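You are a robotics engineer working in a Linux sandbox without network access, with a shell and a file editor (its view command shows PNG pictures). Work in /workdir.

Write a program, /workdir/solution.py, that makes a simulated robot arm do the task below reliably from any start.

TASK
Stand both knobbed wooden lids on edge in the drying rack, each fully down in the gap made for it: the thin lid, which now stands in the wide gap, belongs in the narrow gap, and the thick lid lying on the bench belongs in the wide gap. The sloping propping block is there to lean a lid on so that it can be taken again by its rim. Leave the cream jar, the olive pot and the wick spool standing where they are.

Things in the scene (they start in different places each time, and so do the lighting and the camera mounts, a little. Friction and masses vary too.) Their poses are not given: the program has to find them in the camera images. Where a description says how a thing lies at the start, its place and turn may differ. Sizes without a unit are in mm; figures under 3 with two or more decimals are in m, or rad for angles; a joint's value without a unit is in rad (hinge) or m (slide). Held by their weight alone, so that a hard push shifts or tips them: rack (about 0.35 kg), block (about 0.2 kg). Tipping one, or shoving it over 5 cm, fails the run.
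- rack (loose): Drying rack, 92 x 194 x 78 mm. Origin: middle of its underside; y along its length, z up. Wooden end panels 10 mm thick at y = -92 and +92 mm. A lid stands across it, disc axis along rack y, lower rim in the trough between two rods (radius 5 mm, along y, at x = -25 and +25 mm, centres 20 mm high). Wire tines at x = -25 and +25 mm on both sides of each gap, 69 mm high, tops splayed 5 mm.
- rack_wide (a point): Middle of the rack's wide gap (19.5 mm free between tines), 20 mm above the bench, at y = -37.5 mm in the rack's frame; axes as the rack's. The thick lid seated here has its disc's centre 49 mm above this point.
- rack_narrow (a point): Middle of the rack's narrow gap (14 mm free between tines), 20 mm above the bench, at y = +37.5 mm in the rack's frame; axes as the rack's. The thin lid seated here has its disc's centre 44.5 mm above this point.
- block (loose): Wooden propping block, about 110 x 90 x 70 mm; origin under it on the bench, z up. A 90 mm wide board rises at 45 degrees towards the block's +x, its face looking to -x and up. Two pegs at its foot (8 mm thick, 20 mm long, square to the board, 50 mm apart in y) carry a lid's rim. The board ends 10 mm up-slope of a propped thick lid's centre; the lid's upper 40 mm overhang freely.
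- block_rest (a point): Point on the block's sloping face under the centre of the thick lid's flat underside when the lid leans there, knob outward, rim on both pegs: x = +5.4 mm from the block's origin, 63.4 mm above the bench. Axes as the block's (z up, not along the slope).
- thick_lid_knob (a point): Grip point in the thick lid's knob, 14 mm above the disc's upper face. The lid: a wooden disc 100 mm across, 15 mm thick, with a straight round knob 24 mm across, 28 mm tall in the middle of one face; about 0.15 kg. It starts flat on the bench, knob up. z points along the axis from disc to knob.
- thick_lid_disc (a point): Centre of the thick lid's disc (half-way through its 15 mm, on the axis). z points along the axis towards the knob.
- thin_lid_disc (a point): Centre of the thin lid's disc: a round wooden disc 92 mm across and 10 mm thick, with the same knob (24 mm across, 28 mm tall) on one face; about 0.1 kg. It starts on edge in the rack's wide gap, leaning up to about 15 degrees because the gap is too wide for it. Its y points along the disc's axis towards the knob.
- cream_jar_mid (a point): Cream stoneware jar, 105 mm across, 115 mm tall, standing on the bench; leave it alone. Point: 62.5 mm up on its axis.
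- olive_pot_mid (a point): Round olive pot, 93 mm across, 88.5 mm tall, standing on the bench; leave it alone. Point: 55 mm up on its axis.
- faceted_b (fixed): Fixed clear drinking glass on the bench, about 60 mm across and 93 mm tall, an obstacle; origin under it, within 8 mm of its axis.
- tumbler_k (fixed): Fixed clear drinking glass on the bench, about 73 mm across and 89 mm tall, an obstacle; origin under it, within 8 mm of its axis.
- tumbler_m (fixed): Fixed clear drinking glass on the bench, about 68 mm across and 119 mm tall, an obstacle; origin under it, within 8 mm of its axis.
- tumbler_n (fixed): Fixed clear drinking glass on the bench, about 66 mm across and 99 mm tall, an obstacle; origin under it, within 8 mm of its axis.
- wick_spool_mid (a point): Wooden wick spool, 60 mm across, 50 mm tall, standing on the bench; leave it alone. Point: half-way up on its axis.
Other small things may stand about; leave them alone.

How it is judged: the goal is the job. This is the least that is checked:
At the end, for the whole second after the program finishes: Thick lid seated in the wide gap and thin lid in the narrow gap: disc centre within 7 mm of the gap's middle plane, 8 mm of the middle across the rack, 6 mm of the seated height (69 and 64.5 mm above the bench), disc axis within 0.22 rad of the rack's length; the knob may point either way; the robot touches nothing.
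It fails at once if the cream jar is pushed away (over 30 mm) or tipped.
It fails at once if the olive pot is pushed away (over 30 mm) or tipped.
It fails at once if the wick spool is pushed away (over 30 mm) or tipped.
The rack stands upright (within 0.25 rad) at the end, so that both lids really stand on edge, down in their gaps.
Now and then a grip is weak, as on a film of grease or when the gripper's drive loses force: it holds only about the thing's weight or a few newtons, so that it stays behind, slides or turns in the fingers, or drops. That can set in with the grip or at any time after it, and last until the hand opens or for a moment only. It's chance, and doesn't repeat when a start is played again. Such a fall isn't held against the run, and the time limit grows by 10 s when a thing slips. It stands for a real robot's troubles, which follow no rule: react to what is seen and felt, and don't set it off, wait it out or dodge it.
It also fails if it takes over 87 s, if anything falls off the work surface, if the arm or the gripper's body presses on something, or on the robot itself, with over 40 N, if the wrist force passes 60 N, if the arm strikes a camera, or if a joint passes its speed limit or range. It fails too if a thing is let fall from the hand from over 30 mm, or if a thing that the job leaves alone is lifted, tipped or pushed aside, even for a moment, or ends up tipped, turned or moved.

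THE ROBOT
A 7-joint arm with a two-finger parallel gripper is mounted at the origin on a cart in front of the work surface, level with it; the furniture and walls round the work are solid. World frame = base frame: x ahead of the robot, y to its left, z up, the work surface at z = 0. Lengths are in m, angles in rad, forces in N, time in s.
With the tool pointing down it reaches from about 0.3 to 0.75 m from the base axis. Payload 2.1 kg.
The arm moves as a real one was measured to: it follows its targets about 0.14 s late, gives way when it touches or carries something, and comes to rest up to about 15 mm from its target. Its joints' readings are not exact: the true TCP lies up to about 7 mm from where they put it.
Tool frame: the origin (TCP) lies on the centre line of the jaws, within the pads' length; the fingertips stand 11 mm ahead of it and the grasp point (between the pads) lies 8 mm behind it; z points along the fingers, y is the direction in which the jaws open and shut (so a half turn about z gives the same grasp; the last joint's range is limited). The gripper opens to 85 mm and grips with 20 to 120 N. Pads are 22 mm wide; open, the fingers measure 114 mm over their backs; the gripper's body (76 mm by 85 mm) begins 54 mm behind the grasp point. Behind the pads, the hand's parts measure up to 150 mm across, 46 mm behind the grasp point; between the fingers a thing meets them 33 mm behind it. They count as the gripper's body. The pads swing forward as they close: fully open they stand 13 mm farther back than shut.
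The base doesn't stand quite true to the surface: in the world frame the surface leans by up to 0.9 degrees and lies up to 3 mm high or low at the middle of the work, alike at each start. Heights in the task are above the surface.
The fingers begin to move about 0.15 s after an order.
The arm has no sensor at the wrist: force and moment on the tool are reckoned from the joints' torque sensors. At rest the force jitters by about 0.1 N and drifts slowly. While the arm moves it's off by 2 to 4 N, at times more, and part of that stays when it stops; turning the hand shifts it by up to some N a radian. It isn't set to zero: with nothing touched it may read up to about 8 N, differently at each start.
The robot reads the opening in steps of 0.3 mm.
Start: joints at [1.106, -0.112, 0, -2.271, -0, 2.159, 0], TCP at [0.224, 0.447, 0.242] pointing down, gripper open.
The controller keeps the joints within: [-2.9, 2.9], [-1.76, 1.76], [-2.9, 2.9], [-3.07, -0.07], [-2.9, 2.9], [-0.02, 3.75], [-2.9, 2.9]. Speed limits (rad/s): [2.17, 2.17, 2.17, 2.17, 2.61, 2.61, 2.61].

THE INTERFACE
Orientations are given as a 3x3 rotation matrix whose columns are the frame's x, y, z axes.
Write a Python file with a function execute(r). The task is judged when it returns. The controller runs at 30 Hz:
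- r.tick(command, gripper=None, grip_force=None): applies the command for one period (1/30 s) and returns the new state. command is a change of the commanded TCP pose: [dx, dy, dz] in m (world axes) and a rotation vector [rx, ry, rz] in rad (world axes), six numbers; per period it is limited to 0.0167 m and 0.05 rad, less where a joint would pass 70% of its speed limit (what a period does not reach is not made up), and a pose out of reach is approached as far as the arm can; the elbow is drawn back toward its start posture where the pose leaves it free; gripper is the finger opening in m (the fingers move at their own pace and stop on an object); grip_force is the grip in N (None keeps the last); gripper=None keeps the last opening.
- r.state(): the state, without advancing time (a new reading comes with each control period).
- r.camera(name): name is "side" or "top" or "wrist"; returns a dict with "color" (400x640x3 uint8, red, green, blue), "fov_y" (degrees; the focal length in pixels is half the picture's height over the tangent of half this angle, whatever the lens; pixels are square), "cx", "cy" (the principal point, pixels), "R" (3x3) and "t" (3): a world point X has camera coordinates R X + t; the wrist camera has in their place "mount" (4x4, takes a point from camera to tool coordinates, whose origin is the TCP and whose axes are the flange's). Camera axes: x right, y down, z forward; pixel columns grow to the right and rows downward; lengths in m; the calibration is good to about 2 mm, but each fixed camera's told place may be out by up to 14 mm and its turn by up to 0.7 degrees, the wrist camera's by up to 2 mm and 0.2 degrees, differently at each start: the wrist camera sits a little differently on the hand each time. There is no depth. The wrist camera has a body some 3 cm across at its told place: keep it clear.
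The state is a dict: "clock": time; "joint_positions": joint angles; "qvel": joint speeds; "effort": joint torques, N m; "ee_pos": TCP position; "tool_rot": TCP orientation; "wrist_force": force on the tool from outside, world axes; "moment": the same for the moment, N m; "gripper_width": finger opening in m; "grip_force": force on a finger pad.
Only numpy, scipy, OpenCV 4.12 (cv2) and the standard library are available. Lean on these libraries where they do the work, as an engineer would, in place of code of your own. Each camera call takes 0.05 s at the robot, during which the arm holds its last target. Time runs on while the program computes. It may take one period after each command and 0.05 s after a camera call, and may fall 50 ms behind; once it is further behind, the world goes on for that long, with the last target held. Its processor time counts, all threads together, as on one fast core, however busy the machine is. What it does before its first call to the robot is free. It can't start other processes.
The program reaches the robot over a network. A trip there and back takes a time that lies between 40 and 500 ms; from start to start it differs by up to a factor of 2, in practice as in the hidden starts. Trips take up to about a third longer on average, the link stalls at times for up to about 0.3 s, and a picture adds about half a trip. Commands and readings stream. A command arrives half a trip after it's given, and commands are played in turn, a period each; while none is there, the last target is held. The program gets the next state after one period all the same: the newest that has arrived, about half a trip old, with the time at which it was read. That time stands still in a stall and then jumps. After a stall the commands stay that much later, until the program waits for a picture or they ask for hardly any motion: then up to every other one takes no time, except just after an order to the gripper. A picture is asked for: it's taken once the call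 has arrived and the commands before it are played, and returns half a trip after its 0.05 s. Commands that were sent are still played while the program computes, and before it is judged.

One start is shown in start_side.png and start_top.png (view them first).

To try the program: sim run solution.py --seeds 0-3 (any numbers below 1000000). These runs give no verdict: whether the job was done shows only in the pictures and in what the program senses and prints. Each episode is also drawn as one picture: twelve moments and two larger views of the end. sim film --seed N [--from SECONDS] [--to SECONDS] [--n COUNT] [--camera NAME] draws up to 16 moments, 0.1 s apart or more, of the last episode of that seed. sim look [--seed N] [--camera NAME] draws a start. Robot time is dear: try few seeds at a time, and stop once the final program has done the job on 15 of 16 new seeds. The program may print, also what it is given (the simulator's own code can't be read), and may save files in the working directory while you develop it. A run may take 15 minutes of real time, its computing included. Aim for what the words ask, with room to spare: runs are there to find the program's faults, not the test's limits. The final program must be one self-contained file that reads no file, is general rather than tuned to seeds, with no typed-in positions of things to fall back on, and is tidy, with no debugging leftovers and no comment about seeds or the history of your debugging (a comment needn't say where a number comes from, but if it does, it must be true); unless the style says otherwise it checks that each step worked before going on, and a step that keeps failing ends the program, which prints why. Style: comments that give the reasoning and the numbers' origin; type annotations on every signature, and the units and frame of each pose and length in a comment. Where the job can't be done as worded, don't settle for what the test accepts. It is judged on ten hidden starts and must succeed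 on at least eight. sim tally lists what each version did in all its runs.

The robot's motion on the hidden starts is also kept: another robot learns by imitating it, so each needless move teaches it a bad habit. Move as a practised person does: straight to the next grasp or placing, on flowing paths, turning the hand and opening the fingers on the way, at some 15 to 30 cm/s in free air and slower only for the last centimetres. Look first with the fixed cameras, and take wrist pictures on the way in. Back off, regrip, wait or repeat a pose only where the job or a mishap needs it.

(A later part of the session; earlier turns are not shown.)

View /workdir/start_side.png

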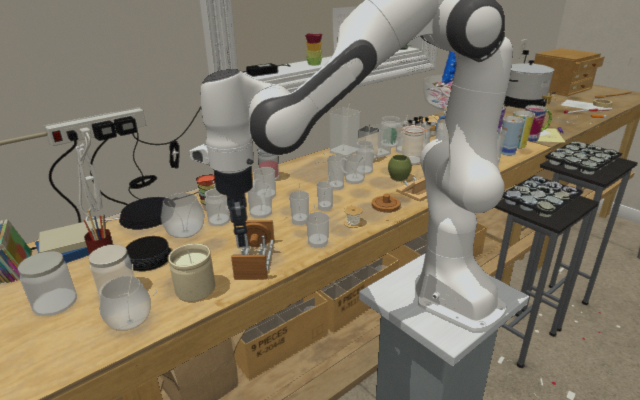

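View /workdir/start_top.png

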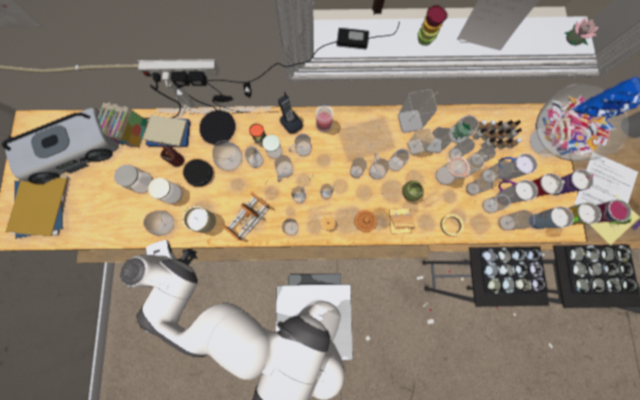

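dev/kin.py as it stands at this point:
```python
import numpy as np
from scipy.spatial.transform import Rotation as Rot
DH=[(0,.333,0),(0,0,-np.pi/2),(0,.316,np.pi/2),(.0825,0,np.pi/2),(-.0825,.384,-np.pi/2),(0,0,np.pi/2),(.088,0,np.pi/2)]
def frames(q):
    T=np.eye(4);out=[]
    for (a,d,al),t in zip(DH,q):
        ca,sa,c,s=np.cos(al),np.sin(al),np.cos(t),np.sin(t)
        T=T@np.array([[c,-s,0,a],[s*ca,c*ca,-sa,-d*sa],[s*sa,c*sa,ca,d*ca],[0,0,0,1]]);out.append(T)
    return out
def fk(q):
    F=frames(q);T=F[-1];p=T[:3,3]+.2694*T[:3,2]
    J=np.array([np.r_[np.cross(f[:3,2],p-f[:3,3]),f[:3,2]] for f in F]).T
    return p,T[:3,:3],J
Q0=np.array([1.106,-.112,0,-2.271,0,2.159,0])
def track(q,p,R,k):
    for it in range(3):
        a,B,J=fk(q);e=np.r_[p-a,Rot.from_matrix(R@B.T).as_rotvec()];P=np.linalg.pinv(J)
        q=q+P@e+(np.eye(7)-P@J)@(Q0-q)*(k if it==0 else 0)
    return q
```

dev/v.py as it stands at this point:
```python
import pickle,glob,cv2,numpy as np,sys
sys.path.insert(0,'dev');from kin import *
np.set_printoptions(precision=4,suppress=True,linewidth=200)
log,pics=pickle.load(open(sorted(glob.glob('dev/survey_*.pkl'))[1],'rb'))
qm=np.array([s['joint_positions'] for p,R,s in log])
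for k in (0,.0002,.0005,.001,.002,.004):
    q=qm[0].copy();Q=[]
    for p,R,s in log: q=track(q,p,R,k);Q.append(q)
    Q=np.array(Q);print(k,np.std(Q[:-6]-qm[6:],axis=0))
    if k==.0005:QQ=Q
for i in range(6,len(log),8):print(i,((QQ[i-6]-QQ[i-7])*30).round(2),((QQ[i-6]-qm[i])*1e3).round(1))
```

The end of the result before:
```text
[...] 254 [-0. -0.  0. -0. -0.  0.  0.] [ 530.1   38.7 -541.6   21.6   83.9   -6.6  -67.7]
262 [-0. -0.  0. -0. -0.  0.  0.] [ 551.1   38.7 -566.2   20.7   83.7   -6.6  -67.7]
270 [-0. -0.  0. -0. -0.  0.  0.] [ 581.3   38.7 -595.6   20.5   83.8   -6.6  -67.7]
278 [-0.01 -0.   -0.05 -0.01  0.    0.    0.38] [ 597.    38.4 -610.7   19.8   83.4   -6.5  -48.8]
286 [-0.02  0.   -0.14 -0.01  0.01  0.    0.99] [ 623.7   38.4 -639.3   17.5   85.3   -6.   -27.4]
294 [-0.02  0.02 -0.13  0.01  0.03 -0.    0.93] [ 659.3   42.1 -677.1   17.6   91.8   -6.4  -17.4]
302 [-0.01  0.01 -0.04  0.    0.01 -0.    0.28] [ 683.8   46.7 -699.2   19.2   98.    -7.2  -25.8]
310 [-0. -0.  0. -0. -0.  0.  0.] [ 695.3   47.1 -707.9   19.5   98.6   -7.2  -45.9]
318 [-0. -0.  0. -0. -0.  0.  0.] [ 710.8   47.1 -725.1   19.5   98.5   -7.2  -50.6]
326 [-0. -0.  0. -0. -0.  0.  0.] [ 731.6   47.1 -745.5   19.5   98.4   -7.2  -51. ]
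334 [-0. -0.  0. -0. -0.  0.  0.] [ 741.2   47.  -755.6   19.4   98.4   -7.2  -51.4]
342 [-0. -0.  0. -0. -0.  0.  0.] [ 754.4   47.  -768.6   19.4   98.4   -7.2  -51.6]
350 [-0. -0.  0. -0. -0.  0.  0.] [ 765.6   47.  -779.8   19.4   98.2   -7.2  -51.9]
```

```bash
cd /workdir; sed -i 's/@(Q0-q)\*(k/@((Q0-q)*np.array([0,0,1,0,0,0,0]))*(k/' dev/kin.py; sed -i 's/for k in (0,.0002,.0005,.001,.002,.004)/for k in (.01,.015,.017,.02,.025,.03)/; s/k==.0005:/k==.02:/' dev/v.py; python3 dev/v.py
```

```text
0.01 [0.0784 0.0255 0.0796 0.0215 0.0269 0.0071 0.0206]
0.015 [0.0385 0.0243 0.0394 0.0215 0.0204 0.007  0.02  ]
0.017 [0.027  0.0239 0.0279 0.0215 0.0185 0.007  0.0201]
0.02 [0.0133 0.0236 0.0145 0.0215 0.0162 0.0069 0.0204]
0.025 [0.007  0.0232 0.0083 0.0215 0.0135 0.0069 0.021 ]
0.03 [0.0177 0.0229 0.0181 0.0215 0.0117 0.0068 0.0216]
6 [46.5  -5.1   4.34 -2.6  -0.33 -2.49 -6.12] [-0.   0.   0.1  0.  -0.  -0.   0.1]
14 [-0.06 -0.04 -0.05 -0.06 -0.01  0.02  0.03] [-7.  -4.7  2.2 -6.5 -0.9  2.1  3.3]
22 [-0.17 -0.08 -0.14 -0.12 -0.03  0.05  0.07] [-17.8 -21.8   4.4 -23.   -5.5  11.1  16. ]
30 [-0.26 -0.04 -0.21 -0.1  -0.04  0.06  0.09] [-13.6 -39.1   6.7 -34.3 -15.1  12.9  27.1]
38 [-0.3   0.05 -0.21  0.   -0.03  0.05  0.08] [-13.2 -36.6   4.  -31.6 -19.8  12.7  34.1]
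46 [-0.25  0.11 -0.14  0.08  0.    0.03  0.05] [ -8.7 -12.5   3.2 -14.6 -20.1  13.1  35.8]
54 [-0.15  0.08 -0.03  0.06  0.02  0.01  0.02] [ -4.1  10.2   2.3   5.9 -16.9   9.   32.1]
62 [-0.07  0.01  0.05  0.01  0.01  0.   -0.  ] [ -6.1  12.3   7.5  14.3 -13.8   2.9  26.7]
70 [-0.06  0.    0.06 -0.    0.01  0.   -0.  ] [-10.7  11.6  11.5  14.6 -12.1   2.   22.4]
78 [-0.05  0.    0.05 -0.    0.01  0.   -0.  ] [ -9.4  11.9   9.3  14.5 -10.5   2.1  20.8]
86 [-0.05  0.    0.05  0.    0.01  0.   -0.  ] [-5.3 12.   5.7 14.6 -9.1  2.1 19.6]
94 [-0.14  0.1  -0.03  0.06  0.02  0.03  0.23] [-7.9 18.7  4.  21.2 -6.5  0.3 17.6]
102 [-0.21  0.21 -0.09  0.16  0.04  0.05  0.44] [ -1.3  30.8 -10.6  32.3   1.4  -1.2  26.7]
110 [-0.17  0.18 -0.05  0.16  0.05  0.02  0.34] [  6.7  28.1 -11.7  32.5  14.7  -3.2  27. ]
118 [-0.08  0.03  0.04  0.03  0.01  0.    0.06] [ 7.7 15.8 -8.2 23.  18.9 -2.6 19.8]
126 [-0.06 -0.    0.06 -0.   -0.    0.    0.  ] [-1.3 11.3  0.8 18.2 17.6 -2.6 10.9]
134 [-0.05 -0.    0.05 -0.   -0.    0.    0.  ] [-2.3 11.1  0.6 18.  16.6 -2.5  9.5]
142 [-0.05 -0.    0.05 -0.   -0.    0.    0.  ] [ 1.3 11.  -2.4 17.9 15.7 -2.5 10.2]
150 [-0.12 -0.11 -0.03 -0.12 -0.02  0.01 -0.14] [-3.7 -2.7 -3.   2.7 12.8 -0.8 -5.8]
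158 [-0.25 -0.25 -0.15 -0.25 -0.06  0.01 -0.37] [  0.5 -48.3 -18.5 -40.9   2.3   3.4 -26.3]
166 [-0.35 -0.23 -0.25 -0.2  -0.09 -0.02 -0.54] [  3.9 -63.1 -20.8 -51.3 -16.4   1.9 -19.4]
174 [-0.35 -0.08 -0.23 -0.03 -0.06 -0.05 -0.54] [  9.2 -48.  -21.7 -35.4 -21.2  -5.4 -14.9]
182 [-0.26  0.02 -0.1   0.06 -0.01 -0.04 -0.36] [ 14.9 -34.4 -22.6 -20.1 -22.2  -9.9 -10.7]
190 [-0.14  0.02  0.05  0.02  0.01 -0.01 -0.1 ] [ 15.4 -27.8 -19.3  -8.7 -19.8 -15.3  -8.3]
198 [-0.1   0.    0.09 -0.    0.01  0.   -0.01] [  9.8 -26.2 -12.9  -7.6 -15.8 -15.6  -7.5]
206 [-0.09  0.    0.09 -0.    0.01  0.   -0.01] [ 11.  -25.3 -16.9  -7.6 -12.  -15.2 -10.3]
214 [-0.08  0.    0.08 -0.    0.01  0.   -0.01] [ 19.2 -24.5 -24.3  -7.7  -8.6 -14.7 -11.6]
222 [-0.15  0.07 -0.02  0.04  0.02  0.02 -0.18] [ 13.7 -17.5 -21.6  -3.4  -4.8 -12.4 -14.1]
230 [-0.27  0.23 -0.15  0.18  0.07  0.04 -0.46] [ 22.9  19.2 -37.   22.7   6.6  -2.5 -23.5]
238 [-0.28  0.28 -0.09  0.25  0.12  0.01 -0.45] [ 28.9  38.2 -37.4  38.2  24.1  -2.9 -28.7]
246 [-0.16  0.1   0.05  0.09  0.04 -0.   -0.13] [ 26.6  27.2 -33.3  32.5  27.9  -4.3 -30.4]
254 [-0.09 -0.    0.09 -0.   -0.01  0.    0.01] [ 17.6  13.7 -22.2  21.   26.   -4.4 -26.1]
262 [-0.09 -0.    0.09 -0.   -0.01  0.    0.01] [ 15.4  13.2 -23.3  20.1  23.9  -4.4 -24.8]
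270 [-0.08 -0.    0.08 -0.   -0.01  0.    0.  ] [ 24.3  12.8 -31.1  19.8  22.2  -4.4 -23.5]
278 [-0.09 -0.01  0.03 -0.01 -0.    0.    0.38] [ 19.1  12.1 -25.2  19.2  20.2  -4.2  -3.4]
286 [-0.12 -0.01 -0.03 -0.01  0.    0.    1.  ] [ 20.7  10.3 -28.5  16.9  19.8  -3.7  19.6]
294 [-0.12  0.   -0.02  0.01  0.   -0.    0.95] [ 28.4  10.3 -37.7  16.8  20.5  -3.6  33.8]
302 [-0.09  0.    0.05  0.   -0.   -0.    0.29] [ 28.   11.5 -34.   18.4  20.7  -4.   29.7]
310 [-0.07 -0.    0.07 -0.   -0.01  0.    0.  ] [ 19.9  11.4 -22.9  18.6  19.3  -4.   11.1]
318 [-0.06 -0.    0.07 -0.   -0.01  0.    0.  ] [ 17.7  11.1 -22.4  18.6  17.8  -4.    7.3]
326 [-0.06 -0.    0.06 -0.   -0.    0.    0.  ] [ 22.4  11.  -26.4  18.6  16.5  -3.9   7.8]
334 [-0.06 -0.    0.06 -0.   -0.    0.    0.  ] [ 17.   10.7 -21.4  18.5  15.4  -4.    8.2]
342 [-0.05 -0.    0.05 -0.   -0.    0.    0.  ] [ 16.4  10.7 -20.6  18.5  14.3  -3.9   8.7]
350 [-0.05 -0.    0.05 -0.   -0.    0.    0.  ] [ 15.   10.5 -19.   18.5  13.2  -3.9   9.1]
```

```bash
cd /workdir; cat > dev/v.py <<'EOF'
import pickle,glob,cv2,numpy as np,sys
fs=sorted(glob.glob('dev/survey_*.pkl'))
P=[[c['color'] for n,c,s in pickle.load(open(f,'rb'))[1] if n=='wrist'] for f in fs]
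def z(a,x,y,w=200,h=150,k=4.5): return cv2.resize(a[y:y+h,x:x+w,::-1],None,fx=k,fy=k,interpolation=cv2.INTER_CUBIC)
cv2.imwrite('dev/a.png',np.vstack([np.hstack([z(P[0][4],90,150),z(P[0][5],230,190)]),np.hstack([z(P[0][3],0,140),z(P[1][2],220,160)]),np.hstack([z(P[0][2],340,130),z(P[0][2],430,170)])]))
def ch(a):
    l=np.log(a.astype(np.float32)+4);return np.hstack([np.clip((l[...,0]-l[...,1])*330,0,255),np.clip((l[...,1]-l[...,2])*300,0,255)]).astype(np.uint8)
cv2.imwrite('dev/b.png',cv2.resize(np.vstack([ch(P[0][4]),ch(P[1][4]),ch(P[1][2])]),None,fx=1.4,fy=1.4))
EOF
python3 dev/v.py; (for s in $(seq 12 59); do sim look --seed $s --camera top; done) | tail -1
```

View /workdir/dev/a.png

View /workdir/dev/b.png

```text
picture: /workdir/pics/look_62.png
```

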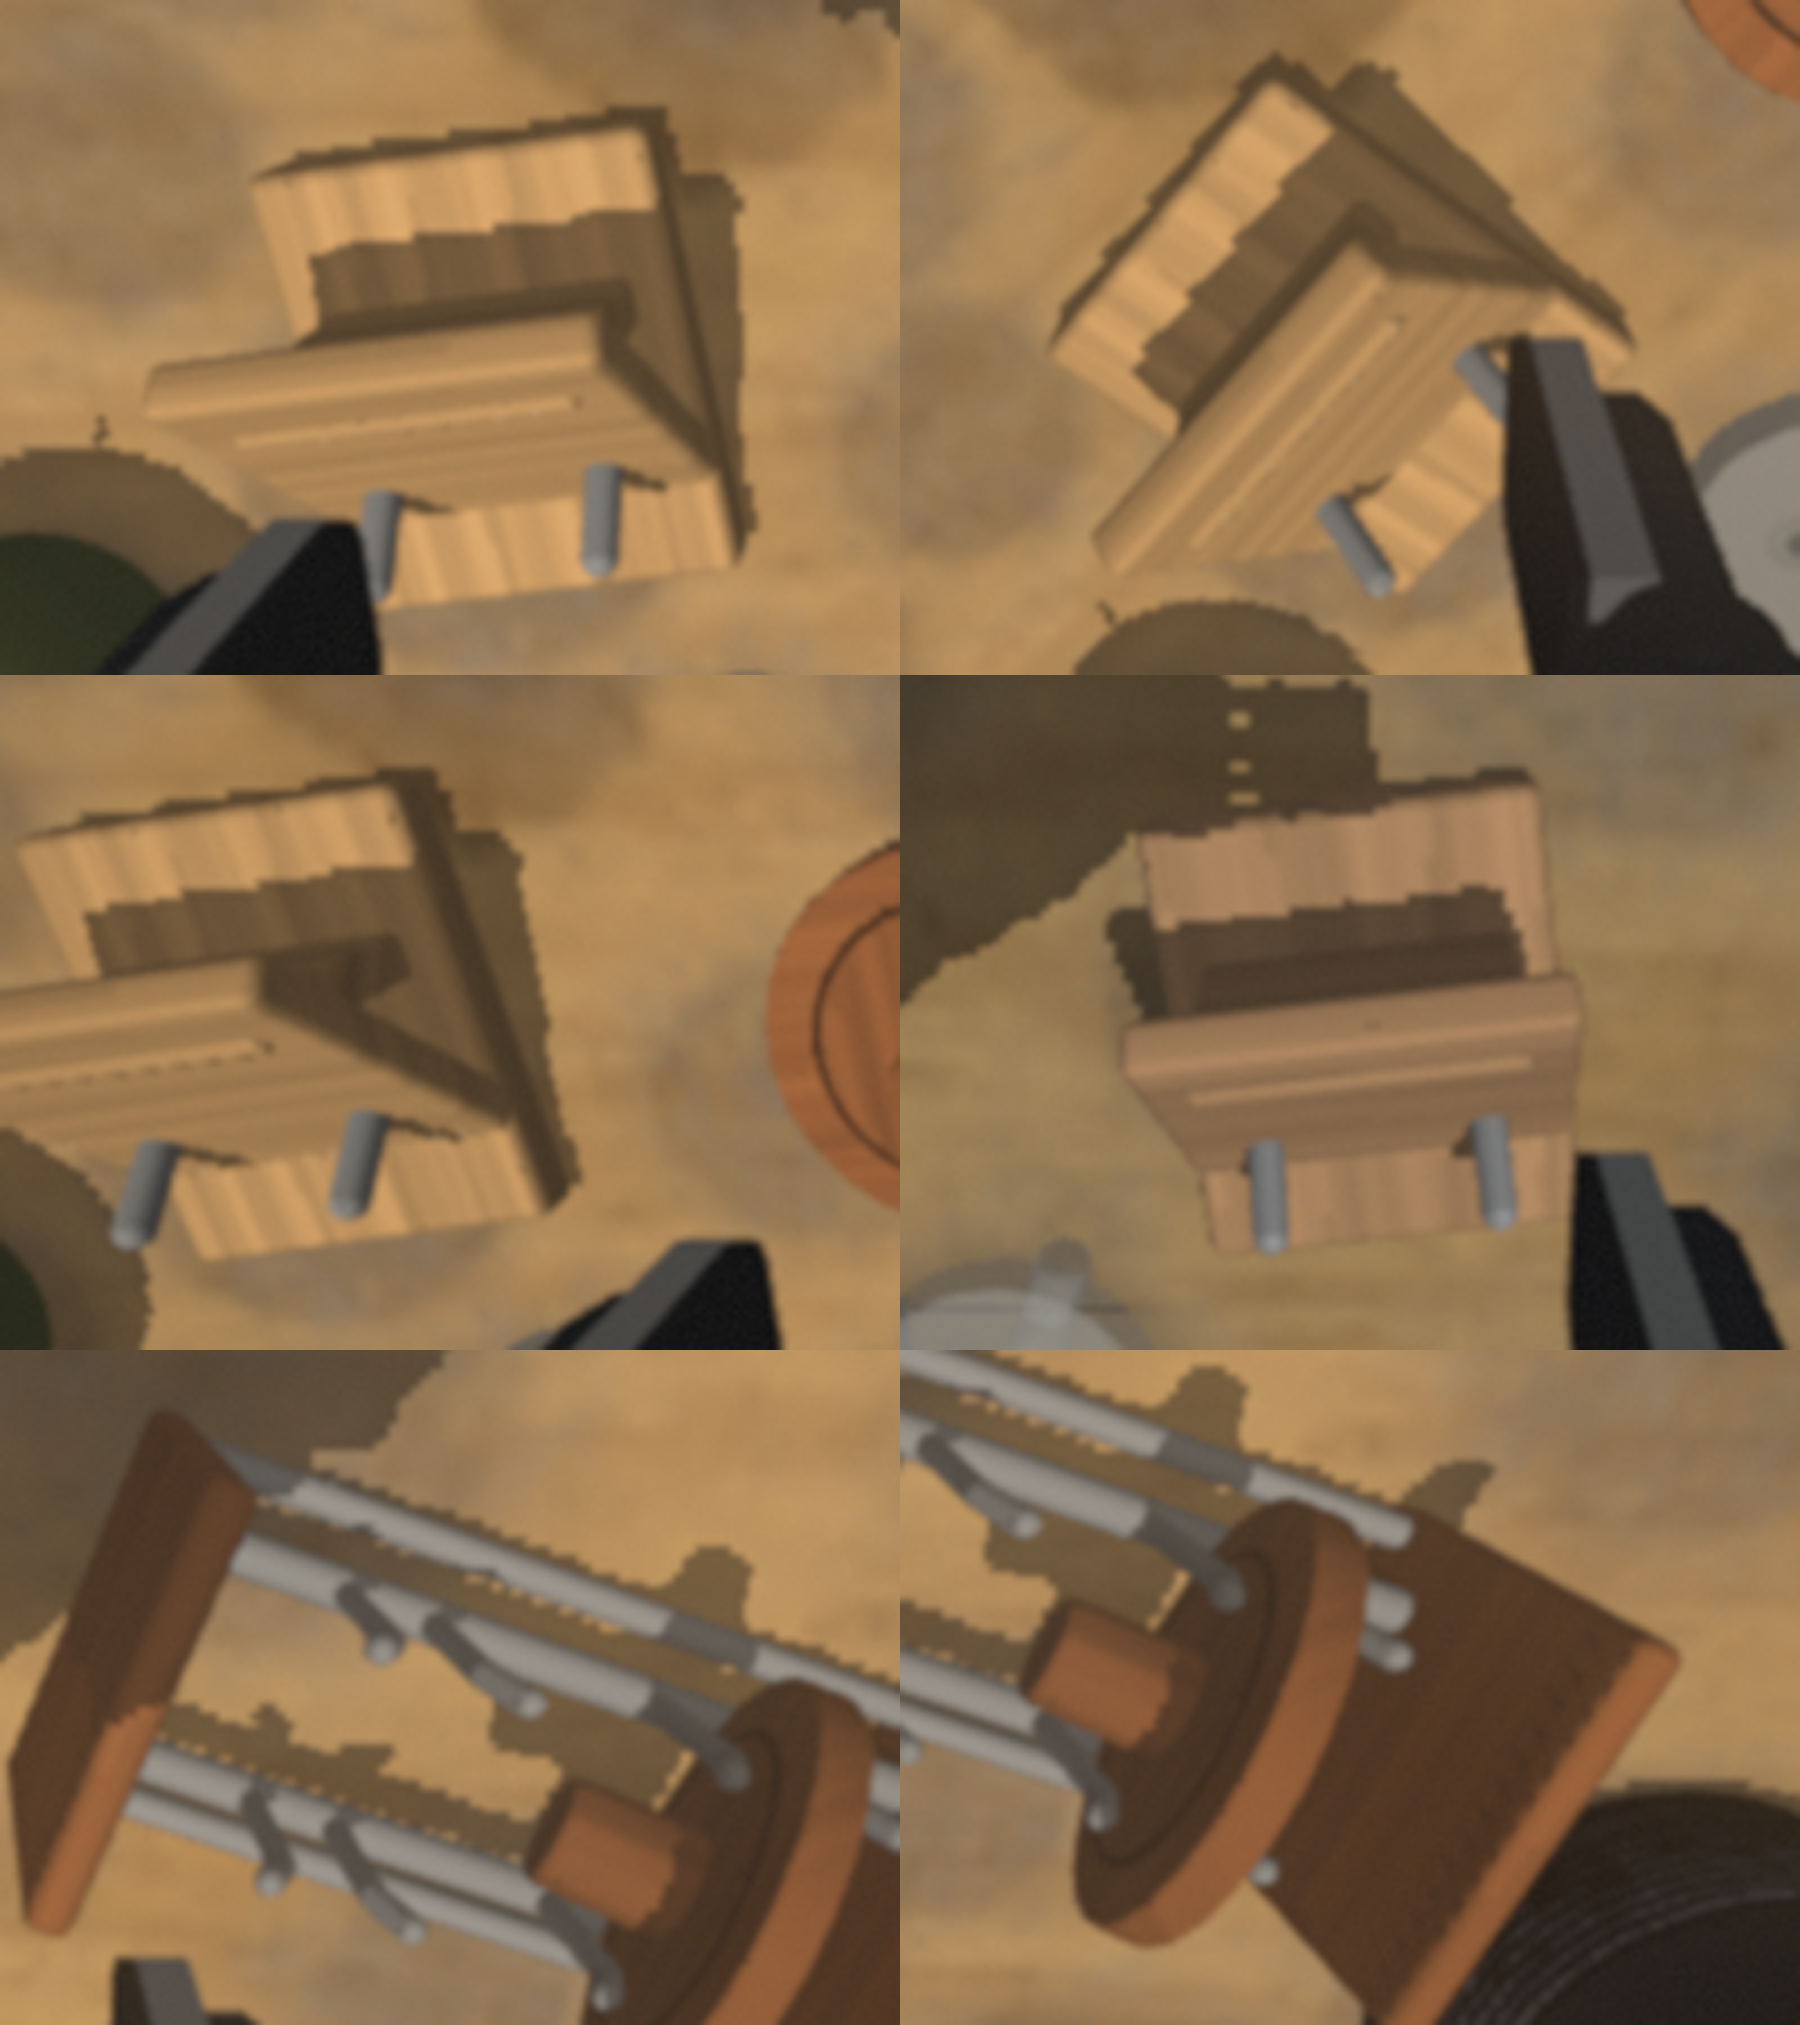

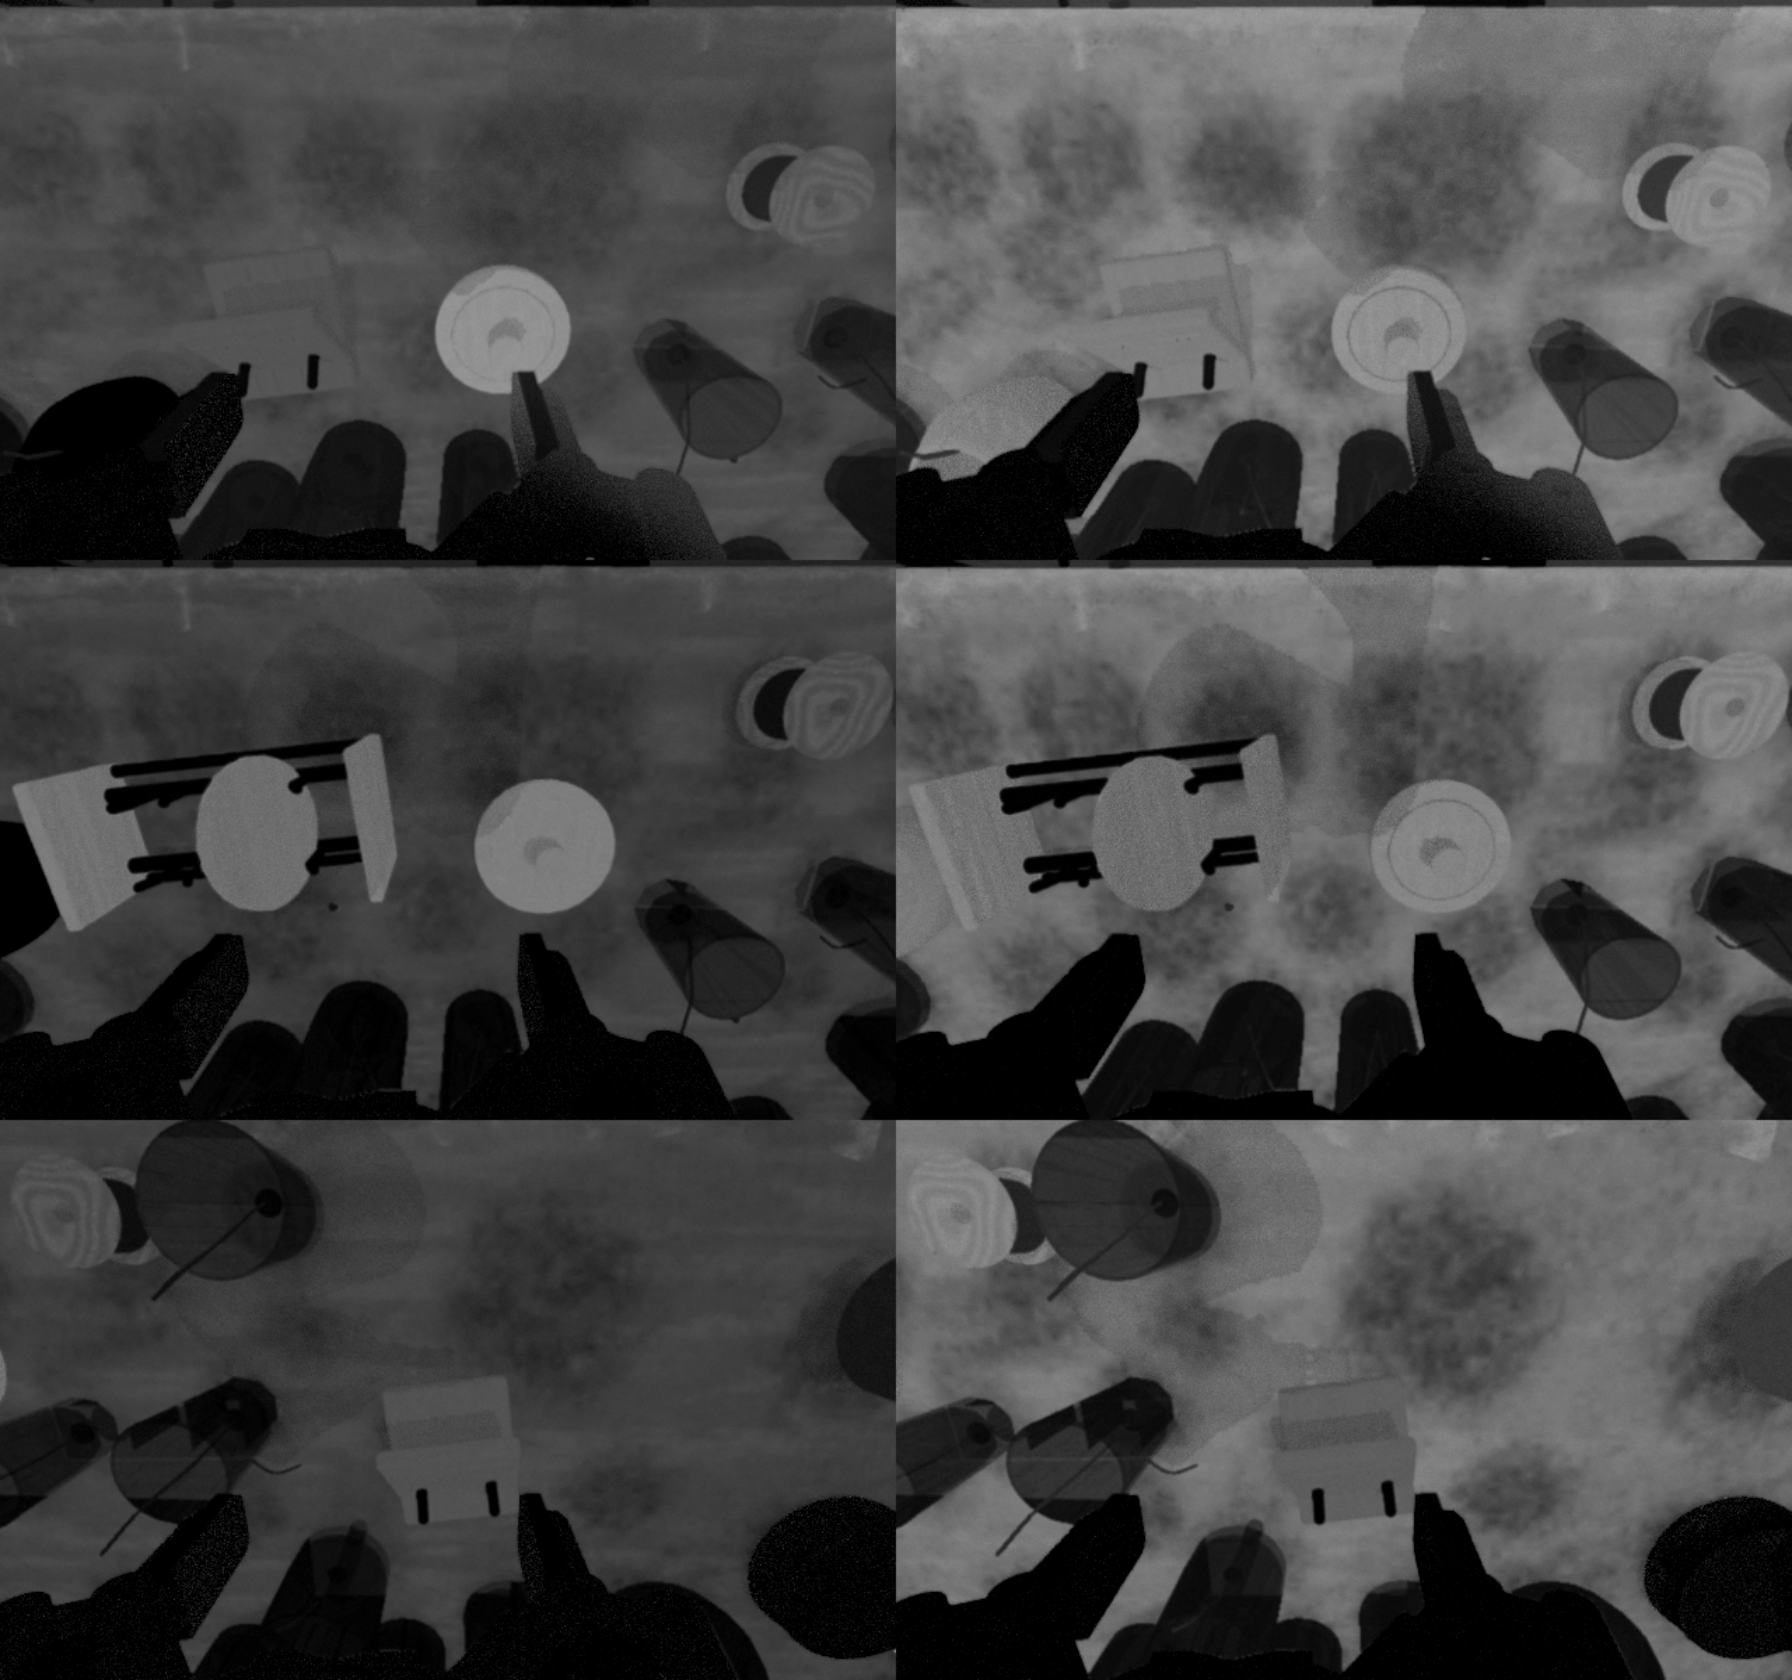

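```bash
cd /workdir; cat > dev/v.py <<'EOF'
import pickle,glob,cv2,numpy as np,sys
np.set_printoptions(precision=1,suppress=True,linewidth=200)
fs=sorted(glob.glob('dev/survey_*.pkl'))
W=[(c,s) for n,c,s in pickle.load(open(fs[0],'rb'))[1] if n=='wrist']
def ray(i,o,off,uv):
    c,s=W[i];u=(np.array(uv)-off+.5)/4.5-.5+o;f=200/np.tan(np.radians(c['fov_y'])/2)
    T=np.eye(4);T[:3,:3]=s['tool_rot'];T[:3,3]=s['ee_pos'];T=T@c['mount']
    d=T[:3,:3]@[(u[0]-c['cx'])/f,(u[1]-c['cy'])/f,1];return T[:3,3],d/np.linalg.norm(d)
A=dict(bl=(252,180),br=(643,127),fr=(733,565),fl=(378,610),tl=(155,367),tr=(600,312),rl=(143,415),rr=(600,365),foot=(715,473),pl=(378,590),pr=(598,560),ql=(382,495))
B=dict(bl=(1050,352),br=(1272,80),fr=(1635,350),tl=(1093,535),tr=(1355,243),rl=(1115,575),rr=(1388,278),foot=(1558,292),pl=(1378,582),ql=(1333,508))
C=dict(bl=(17,845),br=(395,783),fr=(548,1212),fl=(207,1260),tr=(255,958),rr=(258,1002),foot=(508,1125),pl=(130,1232),pr=(349,1200))
X={}
for k in A:
    rs=[ray(4,(90,150),(0,0),A[k])]
    if k in B: rs.append(ray(5,(230,190),(900,0),B[k]))
    if k in C: rs.append(ray(3,(0,140),(0,675),C[k]))
    M=[np.eye(3)-np.outer(d,d) for o,d in rs];x=np.linalg.solve(sum(M),sum(m@o for m,(o,d) in zip(M,rs)));X[k]=x*1e3
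    print(k,x*1e3,[round(1e3*np.linalg.norm(m@(x-o)),1) for m,(o,d) in zip(M,rs)])
c=(X['bl']+X['br']+X['fl']+X['fr'])/4;ex=X['bl']+X['br']-X['fl']-X['fr'];ex[2]=0;ex/=np.linalg.norm(ex);ey=np.cross([0,0,1],ex);c[2]=0
for k in X:print(k,np.array([ex,ey,[0,0,1]])@(X[k]-c))
EOF
python3 dev/v.py
```

```text
bl [ 489.6 -400.6   15.8] [np.float64(0.3), np.float64(0.3), np.float64(0.1)]
br [ 478.2 -314.8   11.7] [np.float64(0.8), np.float64(0.3), np.float64(0.8)]
fr [ 586.7 -301.6   13.9] [np.float64(0.8), np.float64(0.2), np.float64(0.7)]
fl [ 598.1 -388.2   16. ] [np.float64(0.8), np.float64(0.8)]
tl [ 500.4 -381.4   90.4] [np.float64(0.0), np.float64(0.0)]
tr [ 499.3 -310.3   67.6] [np.float64(0.4), np.float64(0.5), np.float64(0.4)]
rl [ 509.4 -384.8   91. ] [np.float64(0.1), np.float64(0.1)]
rr [ 508.1 -310.2   70.5] [np.float64(0.9), np.float64(0.3), np.float64(1.0)]
foot [ 560.2 -303.3   18. ] [np.float64(0.3), np.float64(0.1), np.float64(0.3)]
pl [ 570.  -370.3   50.8] [np.float64(1.2), np.float64(1.1), np.float64(0.8)]
pr [ 564.4 -322.4   47.6] [np.float64(0.9), np.float64(0.9)]
ql [ 565.3 -381.    20.1] [np.float64(0.0), np.float64(0.0)]
bl [54.  43.3 15.8]
br [ 55.3 -43.3  11.7]
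fr [-54.1 -43.7  13.9]
fl [-55.2  43.7  16. ]
tl [41.  25.4 90.4]
tr [ 33.8 -45.2  67.6]
rl [32.5 29.9 91. ]
rr [ 25.  -44.4  70.5]
foot [-27.5 -45.1  18. ]
pl [-29.4  22.6  50.8]
pr [-29.5 -25.7  47.6]
ql [-23.5  32.6  20.1]
```

```bash
cd /workdir; cat > dev/mktops.py <<'EOF'
import pickle,glob,cv2,numpy as np
c0=pickle.load(open(sorted(glob.glob('dev/survey_*.pkl'))[1],'rb'))[1][0][1]
f=200/np.tan(np.radians(c0['fov_y'])/2);K=np.array([[f,0,c0['cx']],[0,f,c0['cy']],[0,0,1]])
sift=cv2.SIFT_create();m=np.zeros((400,640),np.uint8);m[100:250]=255
k0,d0=sift.detectAndCompute(c0['color'],m);out=[]
C=-c0['R'].T@c0['t']
for s,i in enumerate(list(range(1,13))+list(range(15,63))):
    im=cv2.imread(f'pics/look_{i}.png')[...,::-1].copy();k,d=sift.detectAndCompute(im,None)
    ms=[a for a,b in cv2.BFMatcher().knnMatch(d0,d,2) if a.distance<.7*b.distance]
    p0=np.array([k0[a.queryIdx].pt for a in ms]);p=np.array([k[a.trainIdx].pt for a in ms])
    r=np.c_[p0,np.ones(len(p0))]@np.linalg.inv(K).T@c0['R'];X=C+r*((.03-C[2])/r[:,2])[:,None]
    ok,rv,t,inl=cv2.solvePnPRansac(X,p,K,None,cv2.Rodrigues(c0['R'])[0],c0['t'].reshape(3,1).copy(),True,200,2.)
    R=cv2.Rodrigues(rv)[0];out.append(dict(c0,color=im,R=R,t=t.ravel()));print(s,len(inl),(-R.T@t.ravel()).round(3),end='; ')
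print(np.abs(out[0]['color'].astype(int)-c0['color']).mean())
pickle.dump(out,open('dev/tops.pkl','wb'))
def ortho(c,z=.035):
    xs=np.arange(.70,.30,-.004);ys=np.arange(.5,-.5,-.004);X,Y=np.meshgrid(xs,ys,indexing='ij');P=(np.dstack([X,Y,X*0+z])@c['R'].T+c['t'])@K.T
    return cv2.remap(c['color'],(P[...,0]/P[...,2]).astype('f'),(P[...,1]/P[...,2]).astype('f'),cv2.INTER_CUBIC)
T=[]
for c in out[:18]:
    l=np.log(ortho(c).astype('f')+4);T.append(np.hstack([np.clip((l[...,0]-l[...,1])*400,0,255),np.clip((l[...,0]-l[...,2])*220,0,255)]).astype('u1'))
cv2.imwrite('dev/a.png',cv2.resize(np.vstack([np.hstack(T[i:i+2]) for i in range(0,18,2)]),None,fx=2,fy=2))
EOF
python3 dev/mktops.py
```

View /workdir/dev/a.png

```text
0 130 [0.264 0.009 1.358]; 1 101 [ 0.283 -0.007  1.365]; 2 77 [0.231 0.006 1.358]; 3 142 [ 0.279 -0.009  1.383]; 4 57 [0.303 0.012 1.328]; 5 61 [ 0.262 -0.011  1.404]; 6 55 [ 0.369 -0.018  1.429]; 7 54 [ 0.335 -0.003  1.381]; 8 62 [ 0.28  -0.002  1.392]; 9 98 [ 0.246 -0.006  1.388]; 10 51 [ 0.258 -0.01   1.391]; 11 73 [ 0.29  -0.004  1.373]; 12 63 [ 0.278 -0.013  1.405]; 13 102 [ 0.287 -0.012  1.368]; 14 77 [ 2.720e-01 -1.000e-03  1.358e+00]; 15 86 [ 0.27  -0.002  1.352]; 16 72 [ 0.243 -0.007  1.387]; 17 167 [2.710e-01 1.000e-03 1.352e+00]; 18 81 [ 0.255 -0.009  1.399]; 19 73 [ 0.283 -0.016  1.41 ]; 20 16 [0.274 0.01  1.373]; 21 55 [ 0.232 -0.017  1.375]; 22 108 [ 0.32  -0.008  1.408]; 23 134 [0.249 0.006 1.385]; 24 79 [ 0.252 -0.002  1.35 ]; 25 50 [ 0.307 -0.007  1.412]; 26 123 [ 0.285 -0.023  1.394]; 27 50 [ 0.312 -0.011  1.419]; 28 163 [ 0.249 -0.008  1.361]; 29 134 [ 0.241 -0.006  1.366]; 30 30 [ 0.311 -0.009  1.41 ]; 31 29 [ 0.326 -0.002  1.409]; 32 47 [ 0.299 -0.008  1.394]; 33 53 [ 0.294 -0.008  1.384]; 34 91 [ 0.304 -0.009  1.38 ]; 35 76 [ 0.314 -0.003  1.39 ]; 36 71 [ 0.269 -0.004  1.384]; 37 201 [0.261 0.006 1.376]; 38 53 [ 0.322 -0.019  1.383]; 39 102 [0.275 0.009 1.364]; 40 70 [ 0.267 -0.011  1.361]; 41 208 [ 0.242 -0.007  1.365]; 42 114 [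 0.262 -0.014  1.379]; 43 76 [0.292 0.024 1.329]; 44 109 [ 0.265 -0.01   1.372]; 45 80 [ 0.26  -0.015  1.375]; 46 59 [ 0.286 -0.012  1.384]; 47 113 [ 0.266 -0.018  1.359]; 48 67 [ 0.304 -0.     1.406]; 49 73 [0.284 0.003 1.387]; 50 88 [ 0.326 -0.002  1.406]; 51 163 [ 0.254 -0.004  1.364]; 52 89 [ 0.269 -0.002  1.383]; 53 68 [ 0.276 -0.01   1.379]; 54 68 [ 3.240e-01 -1.000e-03  1.423e+00]; 55 42 [ 0.284 -0.002  1.386]; 56 80 [ 0.296 -0.003  1.402]; 57 112 [ 0.261 -0.008  1.379]; 58 62 [ 0.317 -0.01   1.402]; 59 44 [ 0.352 -0.005  1.422]; 0.6670182291666666
```

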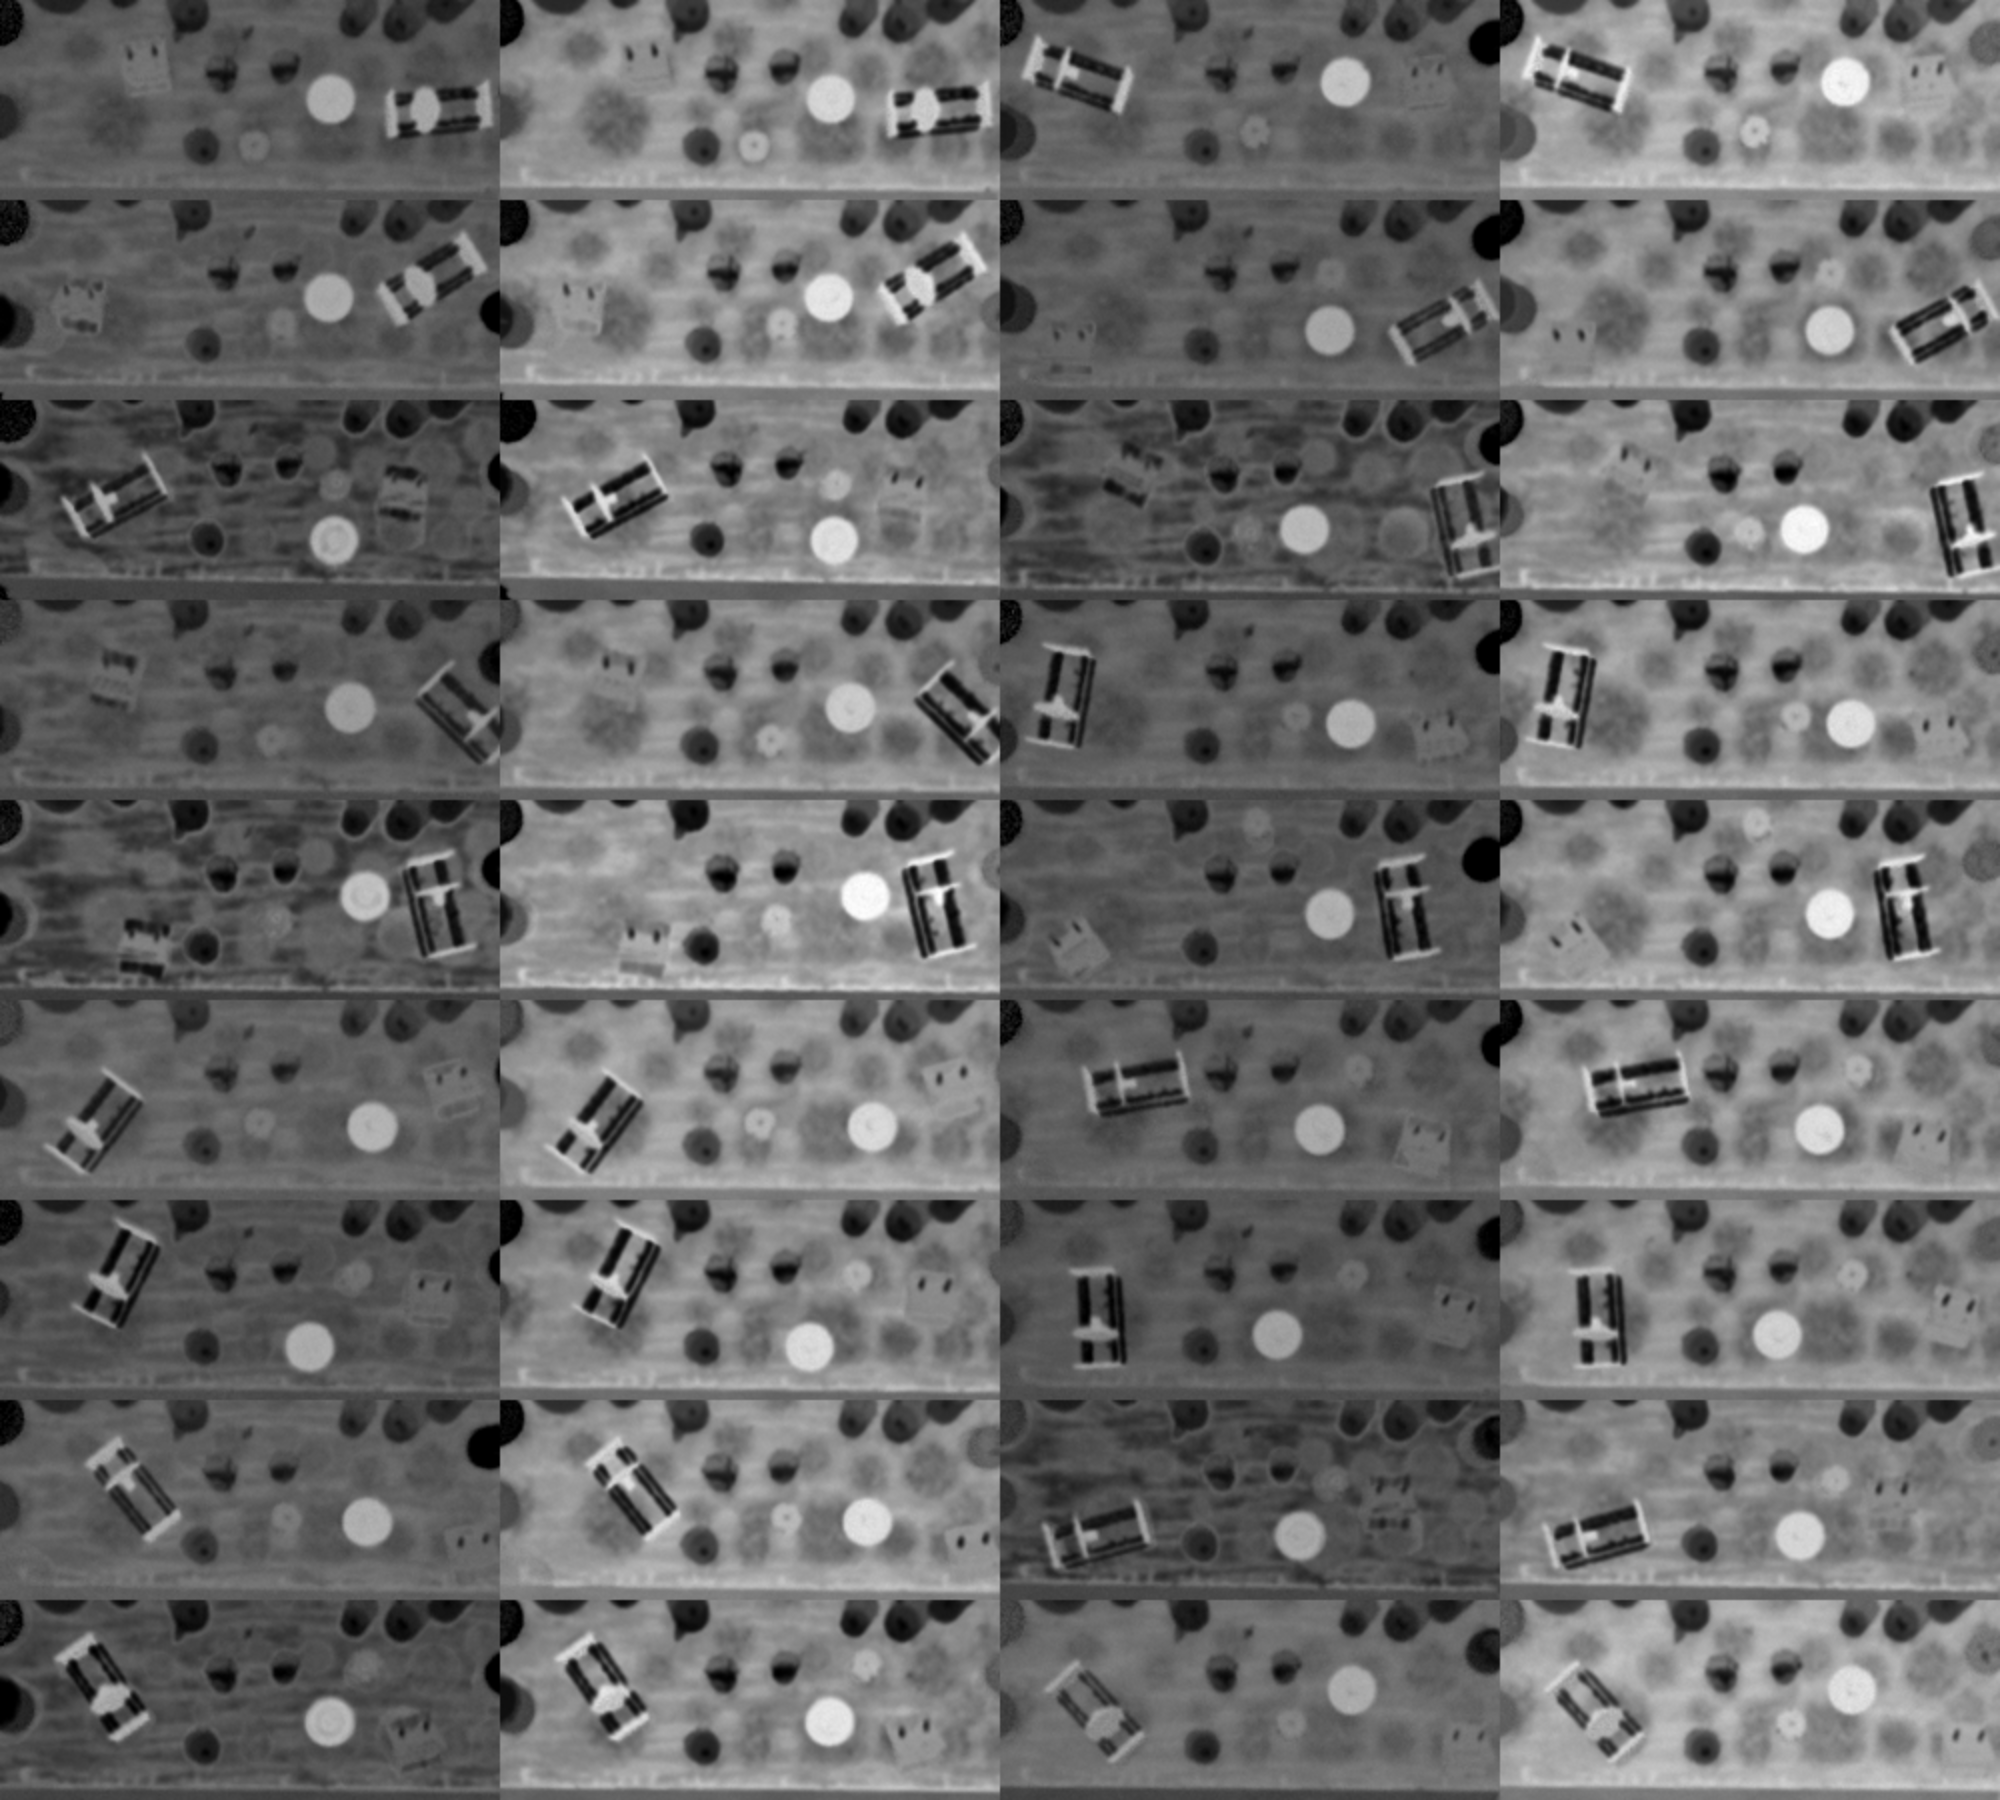

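```bash
cd /workdir; cat > dev/plant.py <<'EOF'
import numpy as np,sys,pickle,glob
sys.path.insert(0,'dev');from kin import *
MS=[4.97,.647,3.229,3.588,1.226,1.667,.736+1.1]
CM=[(.004,.002,-.048),(-.003,-.029,.003),(.0275,.039,-.0665),(-.053,.104,.027),(-.012,.041,-.038),(.06,-.014,-.01),(0,0,.13)]
II=[.02,.02,.03,.025,.025,.004,.01]
def mass(q):
    F=frames(q);M=np.zeros((7,7));Z=np.array([f[:3,2] for f in F]);O=np.array([f[:3,3] for f in F])
    for i in range(7):
        c=F[i][:3,:3]@CM[i]+O[i];J=np.cross(Z[:i+1],c-O[:i+1]);M[:i+1,:i+1]+=MS[i]*J@J.T+II[i]*Z[:i+1]@Z[:i+1].T
    return M
KQ=np.array([40,30,50,25,35,25,10.]);DQ=np.array([4,6,5,5,3,2,1.]);KX=np.array([750]*3+[15.]*3);DX=np.array([37]*3+[2.]*3)
def unpack(x):
    e=np.exp(x);return dict(f=e[:7],kq=KQ*e[7:14],dq=DQ*e[14:21],kx=KX*np.repeat(e[21:23],3),dx=DX*np.repeat(e[23:25],3),arm=.1*e[25],k=.025*e[26],delay=.07*e[27],v0=.003*e[28])
def step(q,v,qc,M,J,P,h,ext=0):
    K=np.diag(P['kq'])+J.T*P['kx']@J;D=np.diag(P['dq'])+J.T*P['dx']@J;A=M+P['arm']*np.eye(7)
    b=A@v+h*(K@(qc-q)+ext);A=A+h*D+h*h*K;w=v
    for it in range(4): w=np.linalg.solve(A+np.diag(h*P['f']/np.sqrt(w*w+P['v0']**2)),b)
    return q+h*w,w
if __name__=='__main__':
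    from scipy.optimize import least_squares
    np.set_printoptions(precision=3,suppress=True,linewidth=200)
    log,pics=pickle.load(open(sorted(glob.glob('dev/survey_*.pkl'))[1],'rb'))
    qm=np.array([s['joint_positions'] for p,R,s in log]);t=np.array([s['clock'] for p,R,s in log])
    # nominal send times
    ts=t.copy();br=[0]+[i for i in range(1,len(t)) if t[i]-t[i-1]>.12]+[len(t)]
    for a,b in zip(br,br[1:]): ts[a:b]=np.median(t[a:b]-np.arange(b-a)/30)+np.arange(b-a)/30
    T=np.arange(t[0],t[-1],1/60);QI=np.array([np.interp(T,t,qm[:,i]) for i in range(7)]).T
    Ms=[mass(q) for q in QI];Js=[fk(q)[2] for q in QI];Jm=np.array([fk(q)[2] for q in qm]);cache={}
    def res(x):
        P=unpack(x)
        if P['k'] not in cache:
            q=qm[0].copy();Q=[]
            for p,R,s in log: q=track(q,p,R,P['k']);Q.append(q)
            cache[P['k']]=np.array(Q)
        Q=cache[P['k']];QC=np.array([np.interp(T-P['delay'],ts,Q[:,i]) for i in range(7)]).T
        q=qm[0].copy();v=np.zeros(7);o=[]
        for i in range(len(T)): q,v=step(q,v,QC[i],Ms[i],Js[i],P,1/60);o.append(q)
        o=np.array(o);e=np.array([np.interp(t,T,o[:,i]) for i in range(7)]).T-qm
        c=np.einsum('nij,nj->ni',Jm,e)*1e3
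        res.c=c;res.e=e
        return np.r_[(c*[1,1,1,.3,.3,.3]).ravel(),(e*100).ravel(),x[7:]*2]
    x=np.zeros(29);x[:7]=np.log([.8,.8,.8,.8,.6,.4,.3]);res(x);print(res.c.std(0),res.e.std(0))
    o=least_squares(res,x,diff_step=None,max_nfev=15);res(o.x);print(res.c.std(0),res.e.std(0),unpack(o.x));np.save('dev/plant.npy',o.x)
EOF
time OMP_NUM_THREADS=1 python3 dev/plant.py
```

```text
[ 5.814  8.139  2.192  5.227  7.12  12.907] [0.011 0.015 0.006 0.011 0.012 0.01  0.014]
[0.928 0.827 1.369 2.251 1.938 1.465] [0.004 0.005 0.004 0.003 0.002 0.002 0.002] {'f': array([1.926, 0.408, 0.404, 1.523, 8.154, 1.507, 0.726]), 'kq': array([ 75.756,  18.448,  79.344,  13.054, 312.98 , 108.585,  19.791]), 'dq': array([23.463,  3.789, 32.638,  4.834,  4.568,  1.894,  1.827]), 'kx': array([409.254, 409.254, 409.254,  24.777,  24.777,  24.777]), 'dx': array([2.384, 2.384, 2.384, 3.408, 3.408, 3.408]), 'arm': np.float64(0.1027515740303032), 'k': np.float64(0.025336558827650065), 'delay': np.float64(0.10604962966835621), 'v0': np.float64(0.00016378733662900265)}

real	0m29.997s
user	0m29.764s
sys	0m0.100s
```

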